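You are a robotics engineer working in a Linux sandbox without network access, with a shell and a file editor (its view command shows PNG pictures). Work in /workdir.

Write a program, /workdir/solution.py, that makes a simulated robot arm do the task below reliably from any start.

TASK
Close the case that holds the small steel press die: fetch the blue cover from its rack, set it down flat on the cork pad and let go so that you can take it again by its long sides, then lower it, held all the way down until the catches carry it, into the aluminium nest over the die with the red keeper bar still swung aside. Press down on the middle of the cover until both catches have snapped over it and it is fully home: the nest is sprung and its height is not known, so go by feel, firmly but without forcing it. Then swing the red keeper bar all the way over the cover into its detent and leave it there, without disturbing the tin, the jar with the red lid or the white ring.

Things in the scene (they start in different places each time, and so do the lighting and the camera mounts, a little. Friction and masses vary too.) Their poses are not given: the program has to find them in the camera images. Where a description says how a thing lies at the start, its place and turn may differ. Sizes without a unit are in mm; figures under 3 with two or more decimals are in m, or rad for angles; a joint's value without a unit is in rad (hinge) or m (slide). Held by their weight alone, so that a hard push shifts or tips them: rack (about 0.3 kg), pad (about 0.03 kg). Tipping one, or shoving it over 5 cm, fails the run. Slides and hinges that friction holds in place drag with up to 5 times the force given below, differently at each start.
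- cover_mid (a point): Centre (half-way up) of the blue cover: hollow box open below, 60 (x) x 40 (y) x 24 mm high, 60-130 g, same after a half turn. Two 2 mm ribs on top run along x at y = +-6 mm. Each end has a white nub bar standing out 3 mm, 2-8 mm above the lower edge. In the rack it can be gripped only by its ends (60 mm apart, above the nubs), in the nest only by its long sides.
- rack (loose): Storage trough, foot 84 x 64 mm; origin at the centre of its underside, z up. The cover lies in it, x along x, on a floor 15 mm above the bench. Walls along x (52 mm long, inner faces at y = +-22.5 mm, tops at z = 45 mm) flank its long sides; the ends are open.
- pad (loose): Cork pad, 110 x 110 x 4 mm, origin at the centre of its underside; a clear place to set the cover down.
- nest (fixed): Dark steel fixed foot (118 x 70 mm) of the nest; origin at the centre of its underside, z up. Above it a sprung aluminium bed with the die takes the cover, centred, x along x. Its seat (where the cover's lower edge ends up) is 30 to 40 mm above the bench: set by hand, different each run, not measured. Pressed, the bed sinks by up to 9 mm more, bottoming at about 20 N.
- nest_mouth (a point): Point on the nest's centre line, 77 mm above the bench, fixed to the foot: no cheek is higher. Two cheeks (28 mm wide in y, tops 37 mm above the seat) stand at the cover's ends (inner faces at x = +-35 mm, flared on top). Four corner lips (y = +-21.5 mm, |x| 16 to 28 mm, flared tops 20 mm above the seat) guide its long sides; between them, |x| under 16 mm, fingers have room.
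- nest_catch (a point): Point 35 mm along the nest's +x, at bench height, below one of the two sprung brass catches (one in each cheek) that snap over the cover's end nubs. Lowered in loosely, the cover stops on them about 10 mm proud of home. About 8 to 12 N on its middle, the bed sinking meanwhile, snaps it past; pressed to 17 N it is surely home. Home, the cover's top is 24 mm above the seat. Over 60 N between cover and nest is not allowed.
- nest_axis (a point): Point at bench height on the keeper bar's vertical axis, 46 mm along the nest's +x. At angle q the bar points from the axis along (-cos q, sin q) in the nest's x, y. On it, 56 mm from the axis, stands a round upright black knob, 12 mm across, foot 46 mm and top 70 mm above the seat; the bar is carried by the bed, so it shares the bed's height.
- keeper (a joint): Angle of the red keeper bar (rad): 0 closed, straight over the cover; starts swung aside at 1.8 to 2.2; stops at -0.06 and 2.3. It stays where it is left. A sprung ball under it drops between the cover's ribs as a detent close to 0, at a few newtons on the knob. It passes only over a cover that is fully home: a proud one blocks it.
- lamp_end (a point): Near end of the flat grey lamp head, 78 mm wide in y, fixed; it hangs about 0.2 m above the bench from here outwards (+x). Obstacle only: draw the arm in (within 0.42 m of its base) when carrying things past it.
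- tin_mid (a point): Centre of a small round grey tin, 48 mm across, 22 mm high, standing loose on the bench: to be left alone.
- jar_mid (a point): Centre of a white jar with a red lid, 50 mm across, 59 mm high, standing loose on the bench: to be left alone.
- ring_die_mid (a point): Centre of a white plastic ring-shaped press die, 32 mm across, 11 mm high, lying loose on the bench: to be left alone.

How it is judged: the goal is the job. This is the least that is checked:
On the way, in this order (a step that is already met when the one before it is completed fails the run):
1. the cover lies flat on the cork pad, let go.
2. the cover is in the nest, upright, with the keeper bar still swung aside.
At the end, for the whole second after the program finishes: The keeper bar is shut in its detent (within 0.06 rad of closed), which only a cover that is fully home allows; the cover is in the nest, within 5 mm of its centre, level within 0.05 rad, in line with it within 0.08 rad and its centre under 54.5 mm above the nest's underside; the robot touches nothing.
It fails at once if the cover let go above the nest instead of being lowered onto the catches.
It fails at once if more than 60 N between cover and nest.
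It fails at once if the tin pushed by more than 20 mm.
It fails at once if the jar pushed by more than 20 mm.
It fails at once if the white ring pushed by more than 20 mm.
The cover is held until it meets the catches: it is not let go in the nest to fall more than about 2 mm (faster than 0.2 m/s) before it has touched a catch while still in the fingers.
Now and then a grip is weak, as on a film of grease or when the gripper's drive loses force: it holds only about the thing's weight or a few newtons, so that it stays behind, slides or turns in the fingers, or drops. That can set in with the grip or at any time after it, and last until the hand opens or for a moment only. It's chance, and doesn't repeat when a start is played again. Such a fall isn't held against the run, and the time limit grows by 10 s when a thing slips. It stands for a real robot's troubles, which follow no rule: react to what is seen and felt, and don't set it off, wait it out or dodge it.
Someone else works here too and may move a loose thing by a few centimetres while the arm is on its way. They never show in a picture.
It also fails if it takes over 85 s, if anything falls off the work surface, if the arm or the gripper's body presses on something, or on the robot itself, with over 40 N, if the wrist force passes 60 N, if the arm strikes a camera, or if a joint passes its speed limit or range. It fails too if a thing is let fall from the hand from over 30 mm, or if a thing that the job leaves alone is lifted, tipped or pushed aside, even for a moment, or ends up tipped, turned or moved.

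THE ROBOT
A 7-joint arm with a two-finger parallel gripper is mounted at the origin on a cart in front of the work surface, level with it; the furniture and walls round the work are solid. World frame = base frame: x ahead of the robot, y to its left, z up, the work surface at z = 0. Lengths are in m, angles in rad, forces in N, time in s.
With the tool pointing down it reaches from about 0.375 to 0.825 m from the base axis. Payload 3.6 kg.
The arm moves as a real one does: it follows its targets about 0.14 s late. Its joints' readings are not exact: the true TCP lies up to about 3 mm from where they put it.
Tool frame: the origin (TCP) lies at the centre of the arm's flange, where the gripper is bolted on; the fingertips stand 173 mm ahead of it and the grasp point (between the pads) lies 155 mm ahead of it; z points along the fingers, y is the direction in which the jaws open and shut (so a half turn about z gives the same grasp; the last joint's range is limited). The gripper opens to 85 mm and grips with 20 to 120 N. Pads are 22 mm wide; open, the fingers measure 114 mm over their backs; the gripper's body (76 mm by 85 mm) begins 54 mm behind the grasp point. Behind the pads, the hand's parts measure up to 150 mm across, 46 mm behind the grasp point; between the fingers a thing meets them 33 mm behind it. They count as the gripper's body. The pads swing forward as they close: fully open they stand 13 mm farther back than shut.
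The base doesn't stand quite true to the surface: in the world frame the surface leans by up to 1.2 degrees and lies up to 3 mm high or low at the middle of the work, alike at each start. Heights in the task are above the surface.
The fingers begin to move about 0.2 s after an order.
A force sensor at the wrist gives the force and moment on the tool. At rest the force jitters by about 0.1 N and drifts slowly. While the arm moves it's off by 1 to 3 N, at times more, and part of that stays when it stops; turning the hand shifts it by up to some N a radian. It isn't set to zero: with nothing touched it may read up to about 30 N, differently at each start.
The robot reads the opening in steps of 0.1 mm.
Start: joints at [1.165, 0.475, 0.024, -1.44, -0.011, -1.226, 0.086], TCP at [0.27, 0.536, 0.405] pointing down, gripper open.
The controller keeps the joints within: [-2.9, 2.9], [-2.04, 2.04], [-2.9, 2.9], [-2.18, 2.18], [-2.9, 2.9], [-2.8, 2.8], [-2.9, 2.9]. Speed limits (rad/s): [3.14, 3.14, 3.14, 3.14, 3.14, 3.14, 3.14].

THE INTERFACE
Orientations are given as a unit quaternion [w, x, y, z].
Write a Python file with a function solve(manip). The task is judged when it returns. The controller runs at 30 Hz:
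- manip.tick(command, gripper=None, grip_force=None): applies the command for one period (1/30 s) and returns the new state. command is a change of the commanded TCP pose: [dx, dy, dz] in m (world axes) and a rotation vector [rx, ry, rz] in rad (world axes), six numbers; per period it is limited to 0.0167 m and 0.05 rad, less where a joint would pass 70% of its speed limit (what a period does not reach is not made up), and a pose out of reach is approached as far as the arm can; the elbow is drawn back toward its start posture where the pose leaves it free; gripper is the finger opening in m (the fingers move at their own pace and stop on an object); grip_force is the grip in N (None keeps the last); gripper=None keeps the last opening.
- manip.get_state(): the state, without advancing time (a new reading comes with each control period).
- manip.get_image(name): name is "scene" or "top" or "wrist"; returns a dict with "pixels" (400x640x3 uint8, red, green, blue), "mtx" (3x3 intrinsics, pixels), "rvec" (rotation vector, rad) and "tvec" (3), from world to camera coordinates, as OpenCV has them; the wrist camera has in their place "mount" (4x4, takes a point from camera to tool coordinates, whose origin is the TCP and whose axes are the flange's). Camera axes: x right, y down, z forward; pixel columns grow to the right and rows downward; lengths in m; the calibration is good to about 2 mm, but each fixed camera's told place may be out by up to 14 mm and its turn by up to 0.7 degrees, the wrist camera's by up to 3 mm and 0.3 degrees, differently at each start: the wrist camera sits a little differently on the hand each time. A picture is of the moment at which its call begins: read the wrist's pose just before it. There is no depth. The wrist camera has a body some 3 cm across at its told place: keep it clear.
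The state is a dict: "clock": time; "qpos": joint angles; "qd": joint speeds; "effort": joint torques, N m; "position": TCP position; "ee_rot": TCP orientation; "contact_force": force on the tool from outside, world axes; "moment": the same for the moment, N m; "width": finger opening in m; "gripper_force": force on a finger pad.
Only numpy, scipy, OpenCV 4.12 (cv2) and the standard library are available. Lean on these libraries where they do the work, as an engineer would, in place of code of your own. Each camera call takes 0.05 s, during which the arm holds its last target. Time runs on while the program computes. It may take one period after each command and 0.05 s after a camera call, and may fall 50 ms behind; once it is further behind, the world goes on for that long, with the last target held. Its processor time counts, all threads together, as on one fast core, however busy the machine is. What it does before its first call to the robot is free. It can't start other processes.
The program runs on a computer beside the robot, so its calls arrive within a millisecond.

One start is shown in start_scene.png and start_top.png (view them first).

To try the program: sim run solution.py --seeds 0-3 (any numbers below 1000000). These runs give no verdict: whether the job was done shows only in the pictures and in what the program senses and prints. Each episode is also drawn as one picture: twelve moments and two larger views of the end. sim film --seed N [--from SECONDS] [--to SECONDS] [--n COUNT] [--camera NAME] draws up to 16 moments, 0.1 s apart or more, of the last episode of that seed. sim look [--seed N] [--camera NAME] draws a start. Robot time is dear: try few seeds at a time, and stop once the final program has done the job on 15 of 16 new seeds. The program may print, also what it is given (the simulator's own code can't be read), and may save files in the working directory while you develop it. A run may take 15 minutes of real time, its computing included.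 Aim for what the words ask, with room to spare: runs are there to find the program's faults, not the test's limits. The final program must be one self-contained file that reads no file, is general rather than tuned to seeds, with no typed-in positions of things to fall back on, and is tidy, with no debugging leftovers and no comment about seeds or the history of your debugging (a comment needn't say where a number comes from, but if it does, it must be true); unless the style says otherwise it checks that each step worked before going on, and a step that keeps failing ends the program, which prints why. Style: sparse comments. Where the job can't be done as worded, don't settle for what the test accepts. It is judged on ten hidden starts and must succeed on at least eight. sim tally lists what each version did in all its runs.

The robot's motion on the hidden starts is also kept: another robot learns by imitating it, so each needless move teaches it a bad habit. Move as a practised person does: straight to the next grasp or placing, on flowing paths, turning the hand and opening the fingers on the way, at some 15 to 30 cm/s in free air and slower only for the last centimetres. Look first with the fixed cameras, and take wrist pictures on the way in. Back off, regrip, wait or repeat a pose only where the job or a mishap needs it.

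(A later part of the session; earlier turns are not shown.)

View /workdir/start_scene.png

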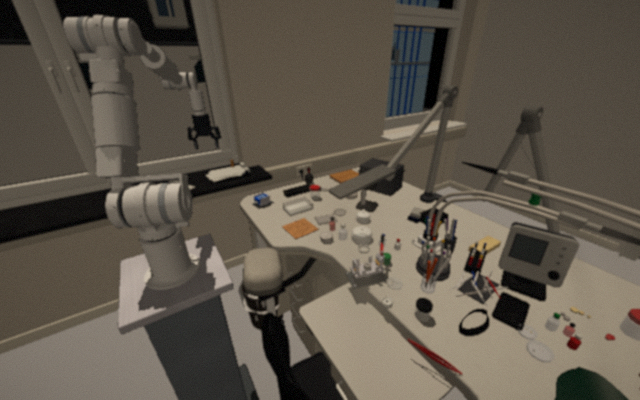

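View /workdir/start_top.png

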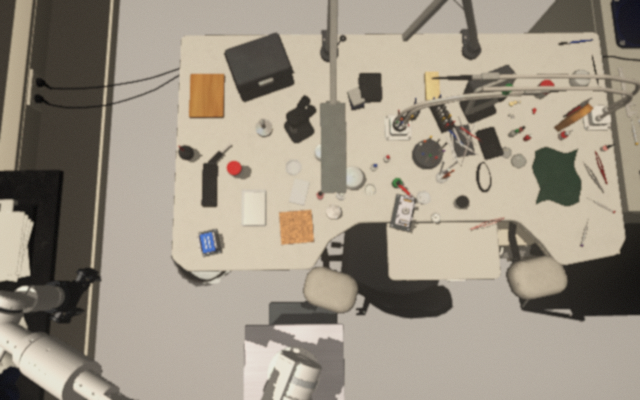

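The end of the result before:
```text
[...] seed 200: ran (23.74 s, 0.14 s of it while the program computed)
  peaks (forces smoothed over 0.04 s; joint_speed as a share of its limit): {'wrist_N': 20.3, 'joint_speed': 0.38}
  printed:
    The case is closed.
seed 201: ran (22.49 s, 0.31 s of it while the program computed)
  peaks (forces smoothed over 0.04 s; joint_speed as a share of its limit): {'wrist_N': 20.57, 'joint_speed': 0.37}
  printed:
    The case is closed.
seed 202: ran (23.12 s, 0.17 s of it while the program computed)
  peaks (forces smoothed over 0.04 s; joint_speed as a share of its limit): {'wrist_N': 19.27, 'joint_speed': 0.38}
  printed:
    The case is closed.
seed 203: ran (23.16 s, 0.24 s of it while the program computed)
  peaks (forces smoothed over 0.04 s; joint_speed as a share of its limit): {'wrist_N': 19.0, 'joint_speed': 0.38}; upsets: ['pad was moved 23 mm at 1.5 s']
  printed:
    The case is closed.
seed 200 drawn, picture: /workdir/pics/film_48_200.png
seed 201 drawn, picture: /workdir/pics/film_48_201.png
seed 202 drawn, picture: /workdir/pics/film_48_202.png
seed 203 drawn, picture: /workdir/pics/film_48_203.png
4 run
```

```bash
cd /workdir && cat > dev/ends.py <<'E'
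import sys,cv2,numpy as np,glob
I=[]
for s in sys.argv[1:]:
    f=max(glob.glob('pics/film_*_%s.png'%s),key=lambda p:int(p.split('_')[1])); x=cv2.imread(f)[675:]
    cv2.putText(x,s,(250,25),0,.8,(0,0,255),2); I.append(x)
cv2.imwrite('pics/ends.png',np.vstack(I))
E
python3 dev/ends.py 200 201 202 203
```

View /workdir/pics/ends.png

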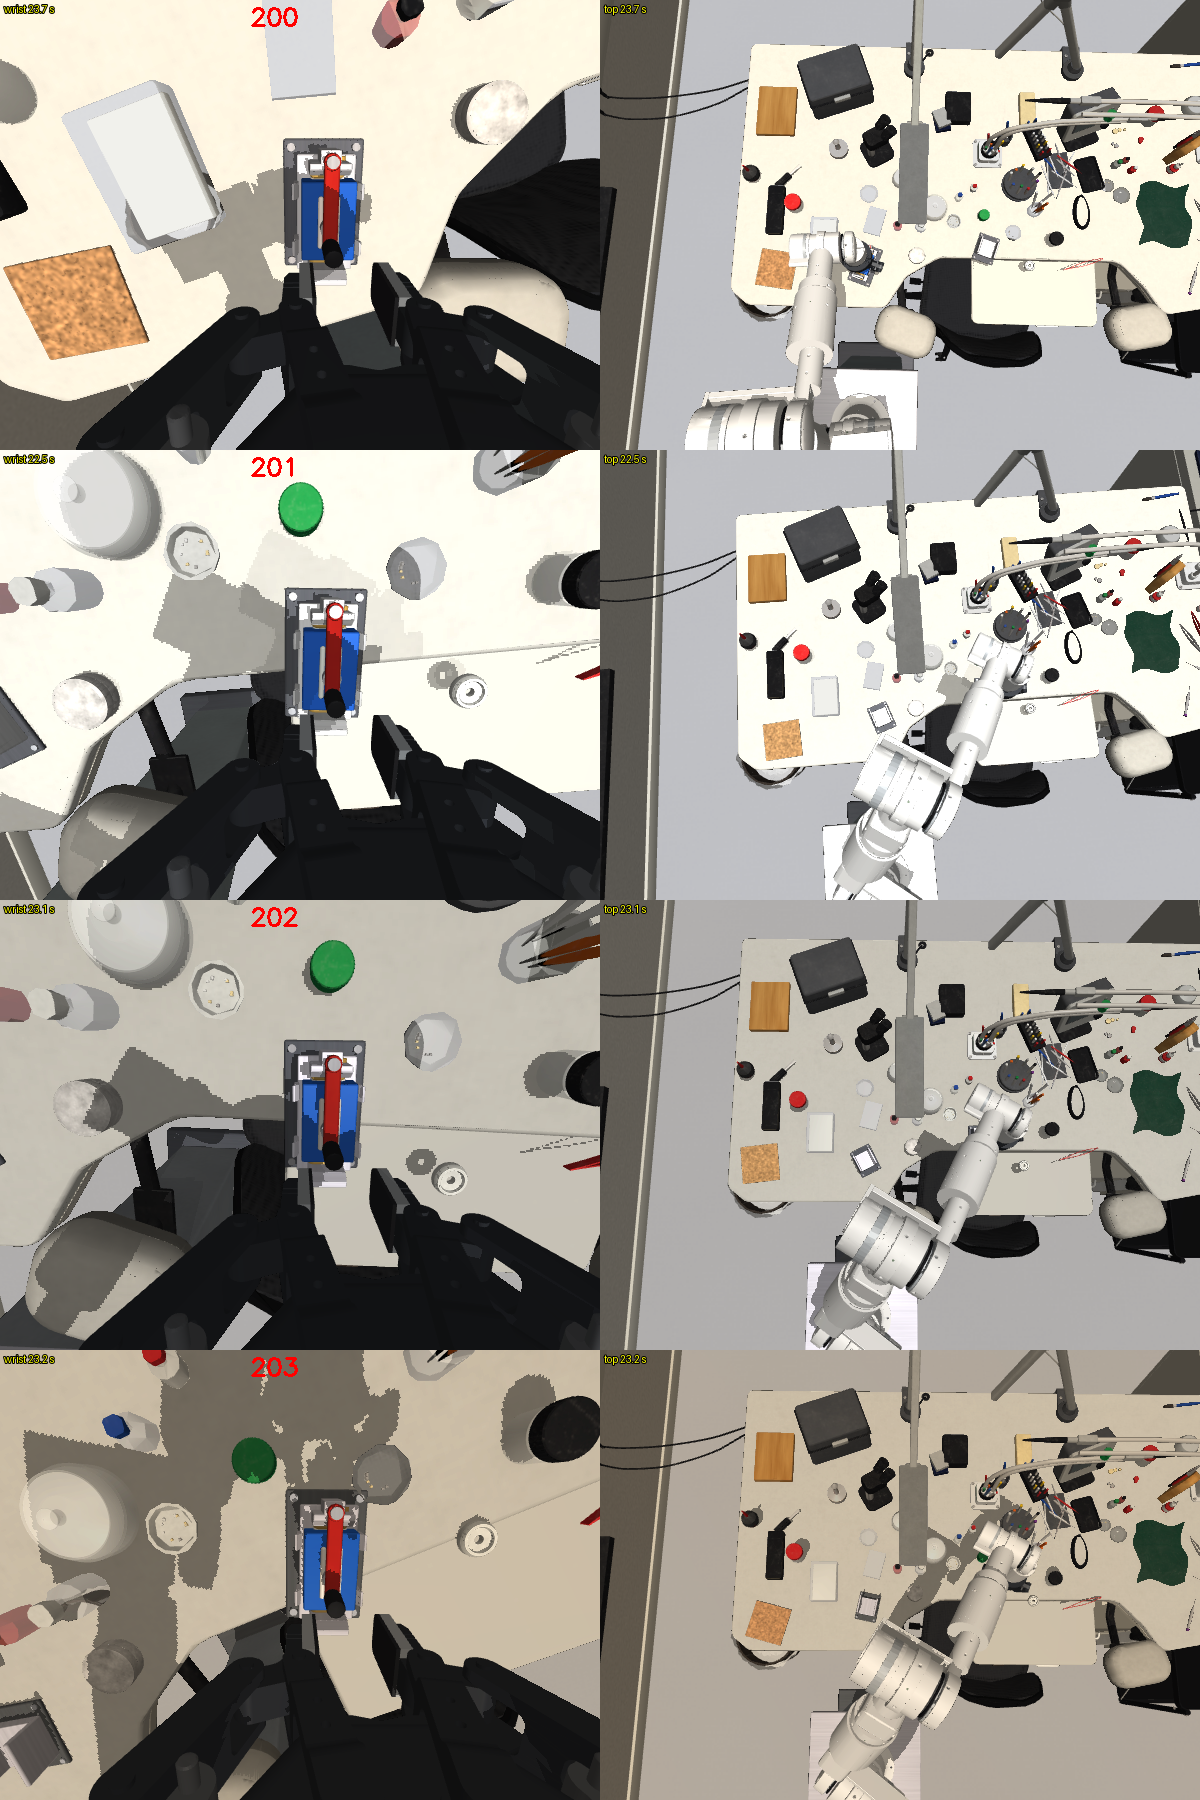

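```bash
cd /workdir && sim run solution.py --seeds 204-207 | tee -a fin.txt; python3 dev/ends.py 204 205 206 207
```

View /workdir/pics/ends.png

```text
seed 204: ran (22.46 s, 0.16 s of it while the program computed)
  peaks (forces smoothed over 0.04 s; joint_speed as a share of its limit): {'wrist_N': 18.89, 'joint_speed': 0.39}
  printed:
    The case is closed.
seed 205: ran (23.14 s, 0.16 s of it while the program computed)
  peaks (forces smoothed over 0.04 s; joint_speed as a share of its limit): {'wrist_N': 19.45, 'joint_speed': 0.4}; upsets: ['pad was moved 21 mm at 5.2 s']
  printed:
    The case is closed.
seed 206: ran (22.81 s, 0.17 s of it while the program computed)
  peaks (forces smoothed over 0.04 s; joint_speed as a share of its limit): {'wrist_N': 19.22, 'joint_speed': 0.39}; upsets: ['pad was moved 22 mm at 5.5 s']
  printed:
    The case is closed.
seed 207: ran (21.32 s, 0.21 s of it while the program computed)
  peaks (forces smoothed over 0.04 s; joint_speed as a share of its limit): {'wrist_N': 19.68, 'joint_speed': 0.37}; upsets: ['pad was moved 16 mm at 1.8 s']
  printed:
    The case is closed.
seed 204 drawn, picture: /workdir/pics/film_52_204.png
seed 205 drawn, picture: /workdir/pics/film_52_205.png
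seed 206 drawn, picture: /workdir/pics/film_52_206.png
seed 207 drawn, picture: /workdir/pics/film_52_207.png
4 run
```

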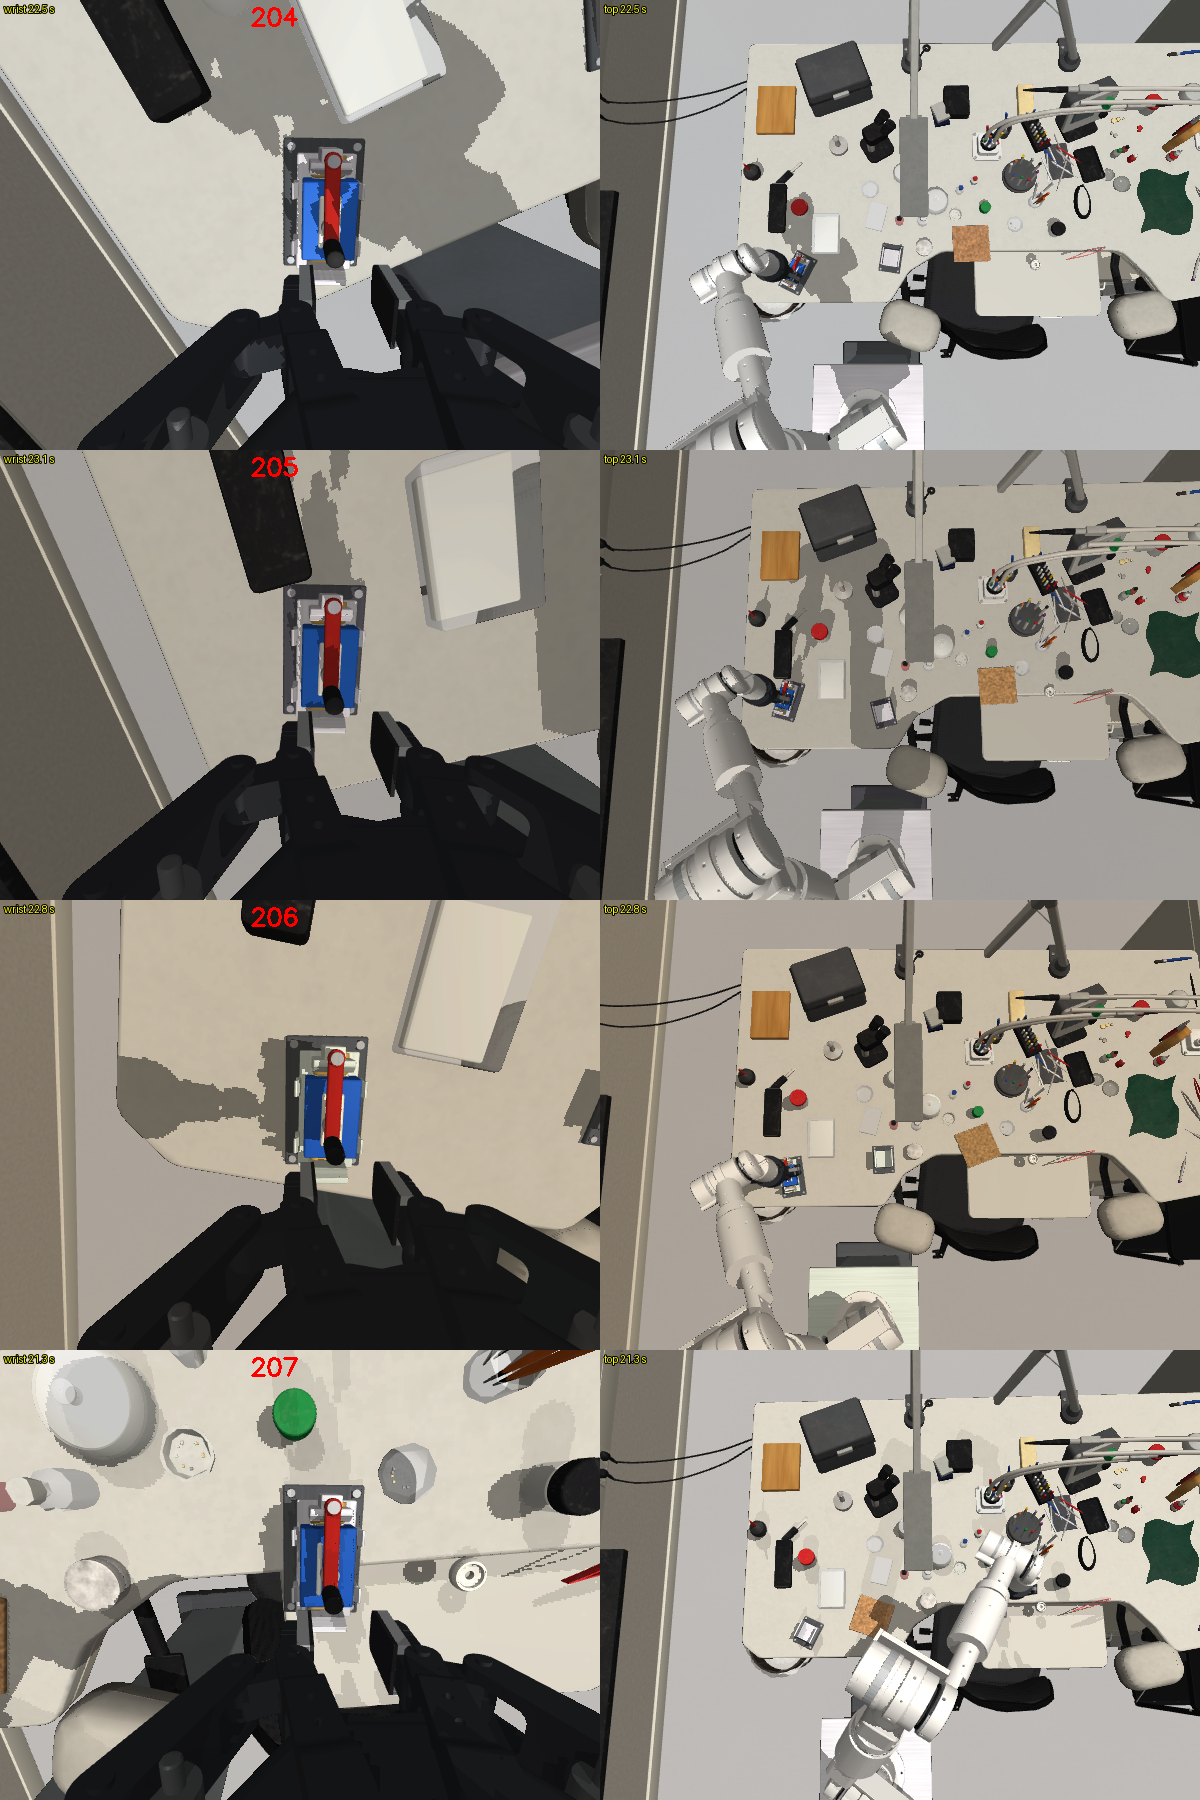

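```bash
cd /workdir && sim run solution.py --seeds 208-211 | tee -a fin.txt; python3 dev/ends.py 208 209 210 211
```

View /workdir/pics/ends.png

```text
seed 208: ran (22.81 s, 0.19 s of it while the program computed)
  peaks (forces smoothed over 0.04 s; joint_speed as a share of its limit): {'wrist_N': 19.79, 'joint_speed': 0.38}
  printed:
    The case is closed.
seed 209: ran (21.05 s, 0.13 s of it while the program computed)
  peaks (forces smoothed over 0.04 s; joint_speed as a share of its limit): {'wrist_N': 19.79, 'joint_speed': 0.36}
  printed:
    The case is closed.
seed 210: ran (22.92 s, 0.13 s of it while the program computed)
  peaks (forces smoothed over 0.04 s; joint_speed as a share of its limit): {'wrist_N': 19.89, 'joint_speed': 0.39}; upsets: ['pad was moved 23 mm at 5.3 s']
  printed:
    The case is closed.
seed 211: ran (23.86 s, 0.14 s of it while the program computed)
  peaks (forces smoothed over 0.04 s; joint_speed as a share of its limit): {'wrist_N': 19.26, 'joint_speed': 0.41}; upsets: ['pad was moved 22 mm at 1.6 s']
  printed:
    The case is closed.
seed 208 drawn, picture: /workdir/pics/film_56_208.png
seed 209 drawn, picture: /workdir/pics/film_56_209.png
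seed 210 drawn, picture: /workdir/pics/film_56_210.png
seed 211 drawn, picture: /workdir/pics/film_56_211.png
4 run
```

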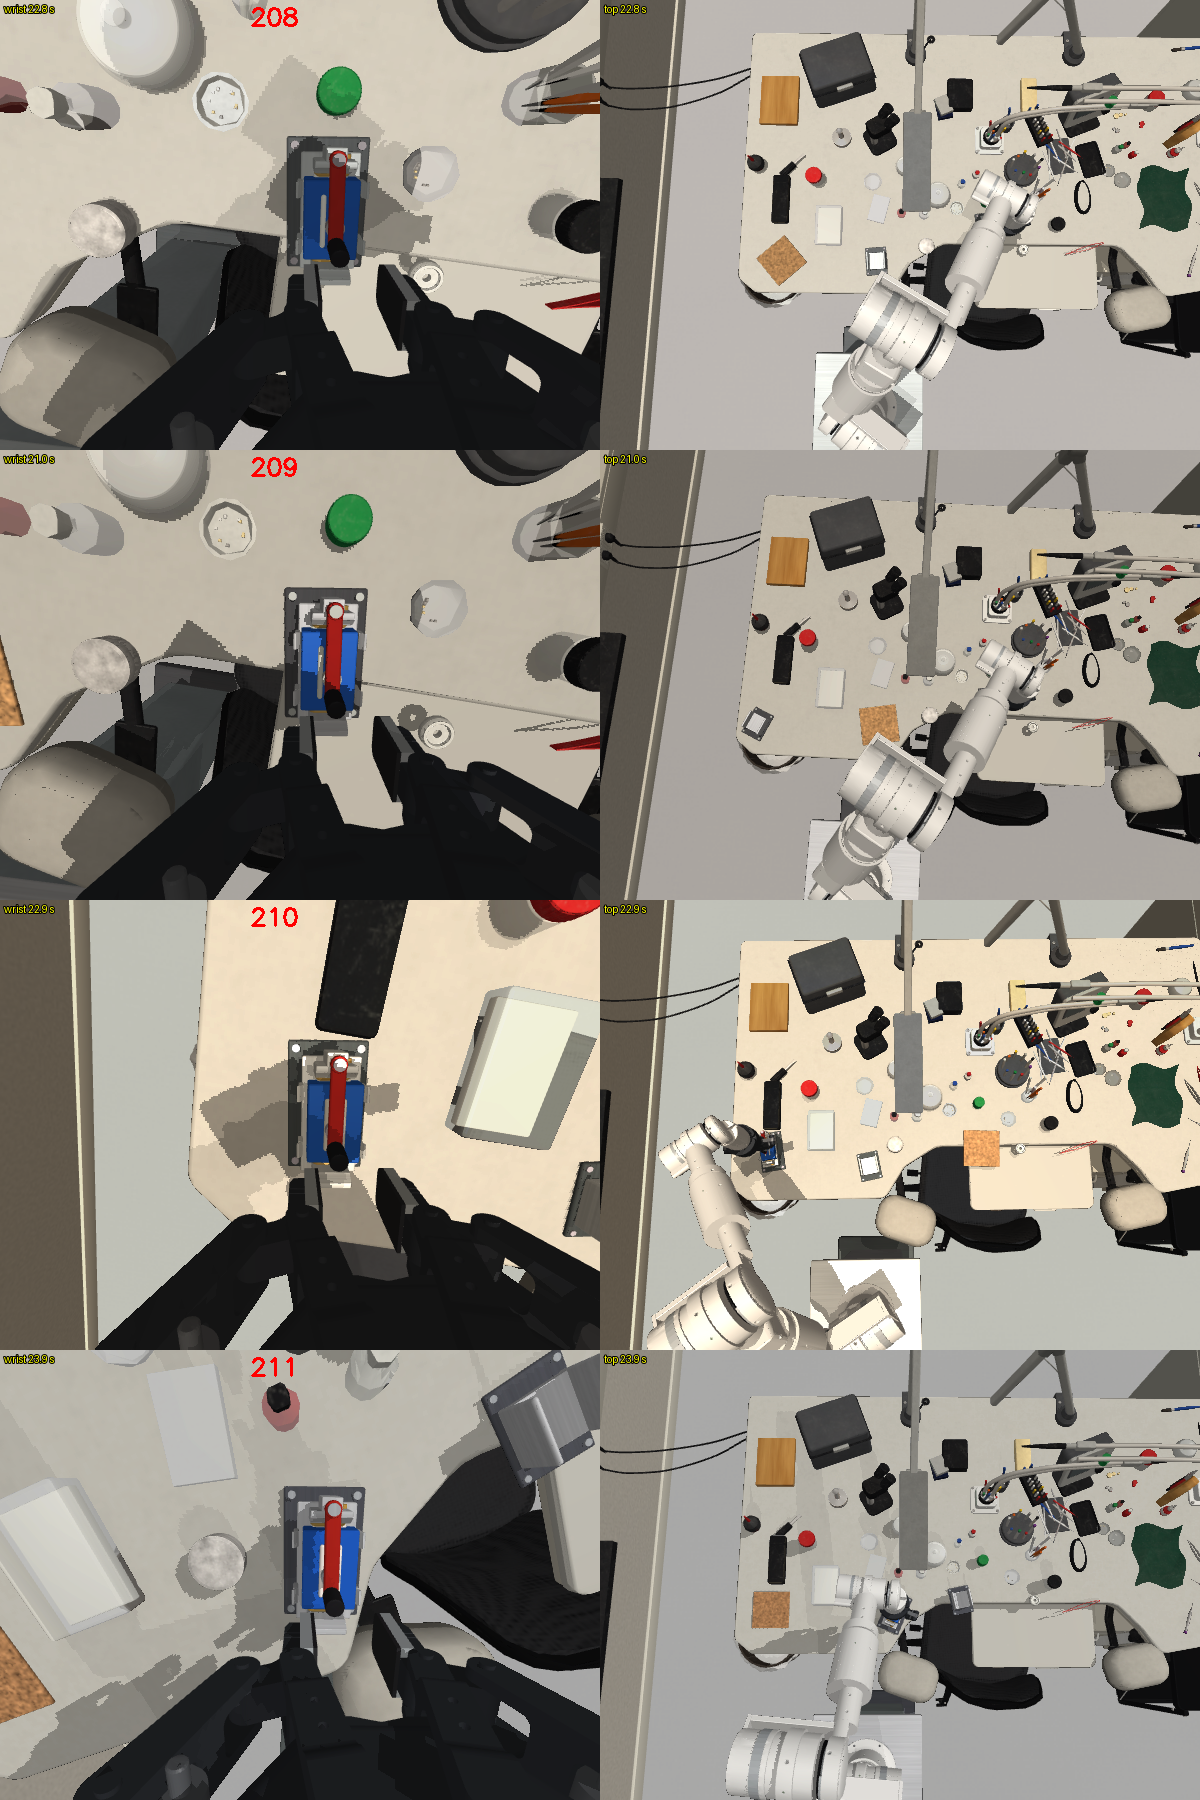

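```bash
cd /workdir && sim run solution.py --seeds 212-215 | tee -a fin.txt; python3 dev/ends.py 212 213 214 215
```

View /workdir/pics/ends.png

```text
seed 212: ran (23.47 s, 0.19 s of it while the program computed)
  peaks (forces smoothed over 0.04 s; joint_speed as a share of its limit): {'wrist_N': 19.47, 'joint_speed': 0.38}
  printed:
    The case is closed.
seed 213: ran (21.82 s, 0.16 s of it while the program computed)
  peaks (forces smoothed over 0.04 s; joint_speed as a share of its limit): {'wrist_N': 21.05, 'joint_speed': 0.46}
  printed:
    The case is closed.
seed 214: ran (21.0 s, 0.13 s of it while the program computed)
  peaks (forces smoothed over 0.04 s; joint_speed as a share of its limit): {'wrist_N': 19.5, 'joint_speed': 0.38}; upsets: ['pad was moved 24 mm at 3.8 s']
  printed:
    The case is closed.
seed 215: ran (24.19 s, 0.17 s of it while the program computed)
  peaks (forces smoothed over 0.04 s; joint_speed as a share of its limit): {'wrist_N': 21.91, 'joint_speed': 0.45}; upsets: ['pad was moved 25 mm at 1.2 s']
  printed:
    The case is closed.
seed 212 drawn, picture: /workdir/pics/film_60_212.png
seed 213 drawn, picture: /workdir/pics/film_60_213.png
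seed 214 drawn, picture: /workdir/pics/film_60_214.png
seed 215 drawn, picture: /workdir/pics/film_60_215.png
4 run
```

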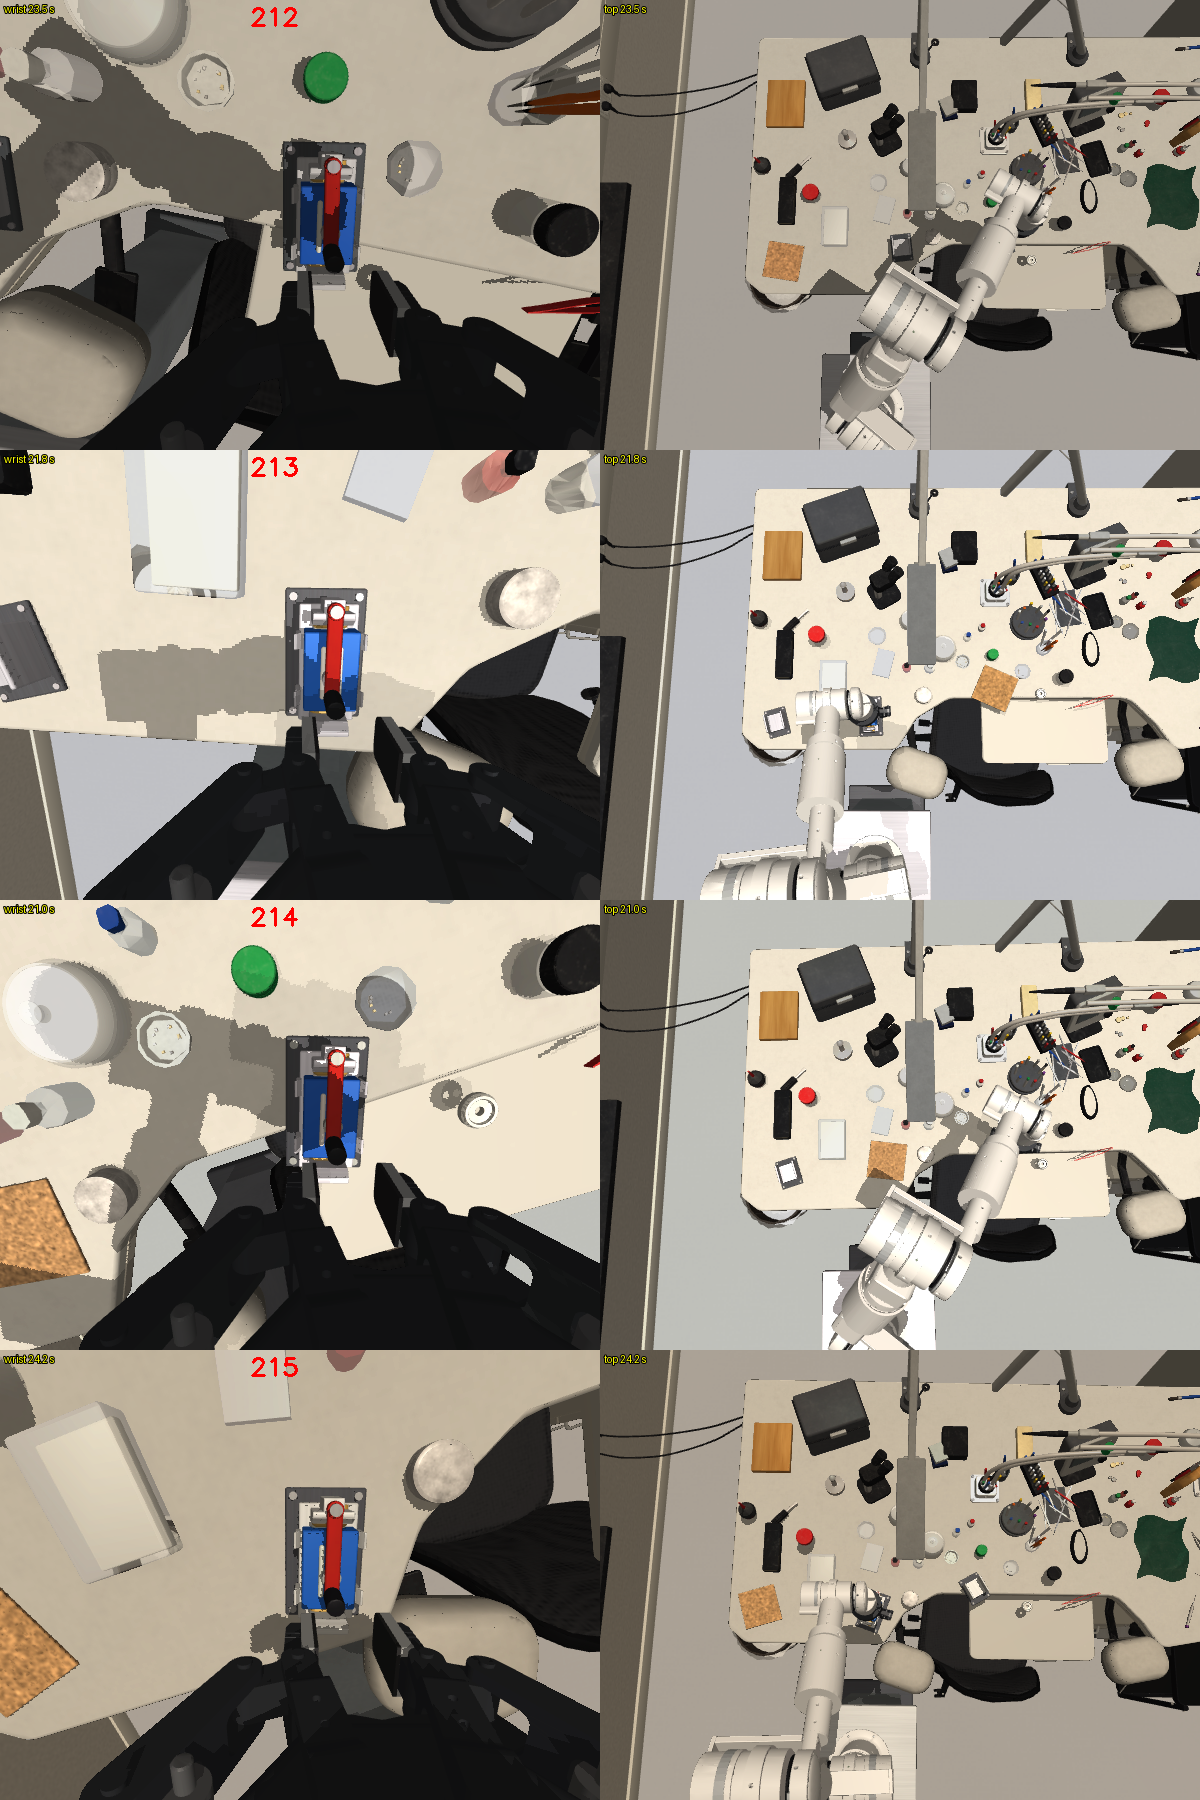

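```bash
cd /workdir && sim tally | tail -70; grep -c "pad was moved" fin.txt; grep -n -i -E "seed|debug|todo|open\(" solution.py; grep -n "#" solution.py | grep -v -- "----"
```

```text
versions 1-3: 8 runs
version 4, dev/run.py: 1 runs, on seeds 0; peak wrist force 13 N, highest fall 0 mm, largest shift of a thing to be left alone 0 mm
version 5, dev/run.py: 1 runs, on seeds 0; peak wrist force 19 N, highest fall 0 mm, largest shift of a thing to be left alone 0 mm
version 6, dev/run.py: 4 runs, on seeds 1-4; peak wrist force 20 N, highest fall 0 mm, largest shift of a thing to be left alone 0 mm
version 7, dev/run.py: 6 runs, on seeds 5-10; peak wrist force 24 N, highest fall 0 mm, largest shift of a thing to be left alone 1 mm
version 8, dev/run.py: 8 runs, on seeds 2,6,8,11-15; peak wrist force 27 N, highest fall 1 mm, largest shift of a thing to be left alone 1 mm
version 9, dev/run.py: 4 runs, on seeds 16-19; peak wrist force 21 N, highest fall 1024 mm, largest shift of a thing to be left alone 2 mm
version 10, dev/run.py: 4 runs, on seeds 20,22-23,25; peak wrist force 51 N, highest fall 892 mm, largest shift of a thing to be left alone 1 mm
version 11, dev/run.py: 2 runs, on seeds 22,25; peak wrist force 40 N, highest fall 75 mm, largest shift of a thing to be left alone 1 mm
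version 12, dev/run.py: 1 runs, on seeds 26; peak wrist force 20 N, highest fall 0 mm, largest shift of a thing to be left alone 0 mm
version 13, dev/run.py: 1 runs, on seeds 27; peak wrist force 19 N, highest fall 0 mm, largest shift of a thing to be left alone 0 mm
version 14, dev/run.py: 4 runs, on seeds 26,100-102; peak wrist force 20 N, highest fall 0 mm, largest shift of a thing to be left alone 0 mm
version 15, solution.py as it stands: 16 runs, on seeds 200-215; peak wrist force 22 N, highest fall 0 mm, largest shift of a thing to be left alone 1 mm
8
53:BENCH = frame((0, 0, 0.0045), (0.0156, 0.0019, 0))  # lean and height of the surface, by touch
54:FLANGE = frame((0, 0, 0.173), (np.pi, 0, 0))        # the TCP, seen from the hand pose
57:COVER = np.array([0.030, 0.020, 0.012])  # half sizes
61:# The nest's frame lies on its seat.
68:ENDS, SIDES = 0, 1  # the cover's axis that lies between the jaws
262:                    top = view.eye + (top - view.eye) * 0.012 / gap  # the ribs' spacing gives the range
320:    screws[:, 6] -= screws[:, 2] * screws[:, 5]  # they are in the foot, so say nothing of the seat's height
340:WORK_AREA = (0.55, 0.0), (0.27, 0.57)  # centre and half sizes of the bench within reach
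476:        # The controller drops what would overspeed a joint; the last joint is the first to get there.
599:        self.rack = self.cover      # where the cover's centre lies when it is in the rack
600:        self.resting = True         # the cover's height and level are known from what it lies on
603:        self.held = None            # the cover's pose in the hand
713:        if by_nest.size and along[-1] > 0.04:  # high only there: a cover that drops from low down stays upright
800:        edges[:, 7] *= 1 + (self.distance(nest) / 0.12) ** 2  # slanting views count for less later on
821:        low = (-0.0005 if self.grip == ENDS else -0.003) - tip_setback(size)  # by the ends, above the nubs
936:            return not self.nest_sights and self.distance(self.nest) < 0.09  # for sharper pictures
961:                arm.opening = 0.004  # a fingertip on each rib
973:        # Unsnapped, only the bed's 9 mm would have given.
1056:            # From higher up, and a little to the base's side, so that the hand hides less.
```

```bash
cd /workdir && sim tally --help 2>&1 | head -20; sim --help 2>&1 | head -30; grep -i -E "shift|moved|fall|fell" all_runs.txt fin.txt | grep -v "pad was moved" | head -20
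```

```text
usage: sim tally [-h] [program]

positional arguments:
  program

options:
  -h, --help  show this help message and exit
usage: sim [-h] {run,look,film,tally} ...

positional arguments:
  {run,look,film,tally}

options:
  -h, --help            show this help message and exit
```

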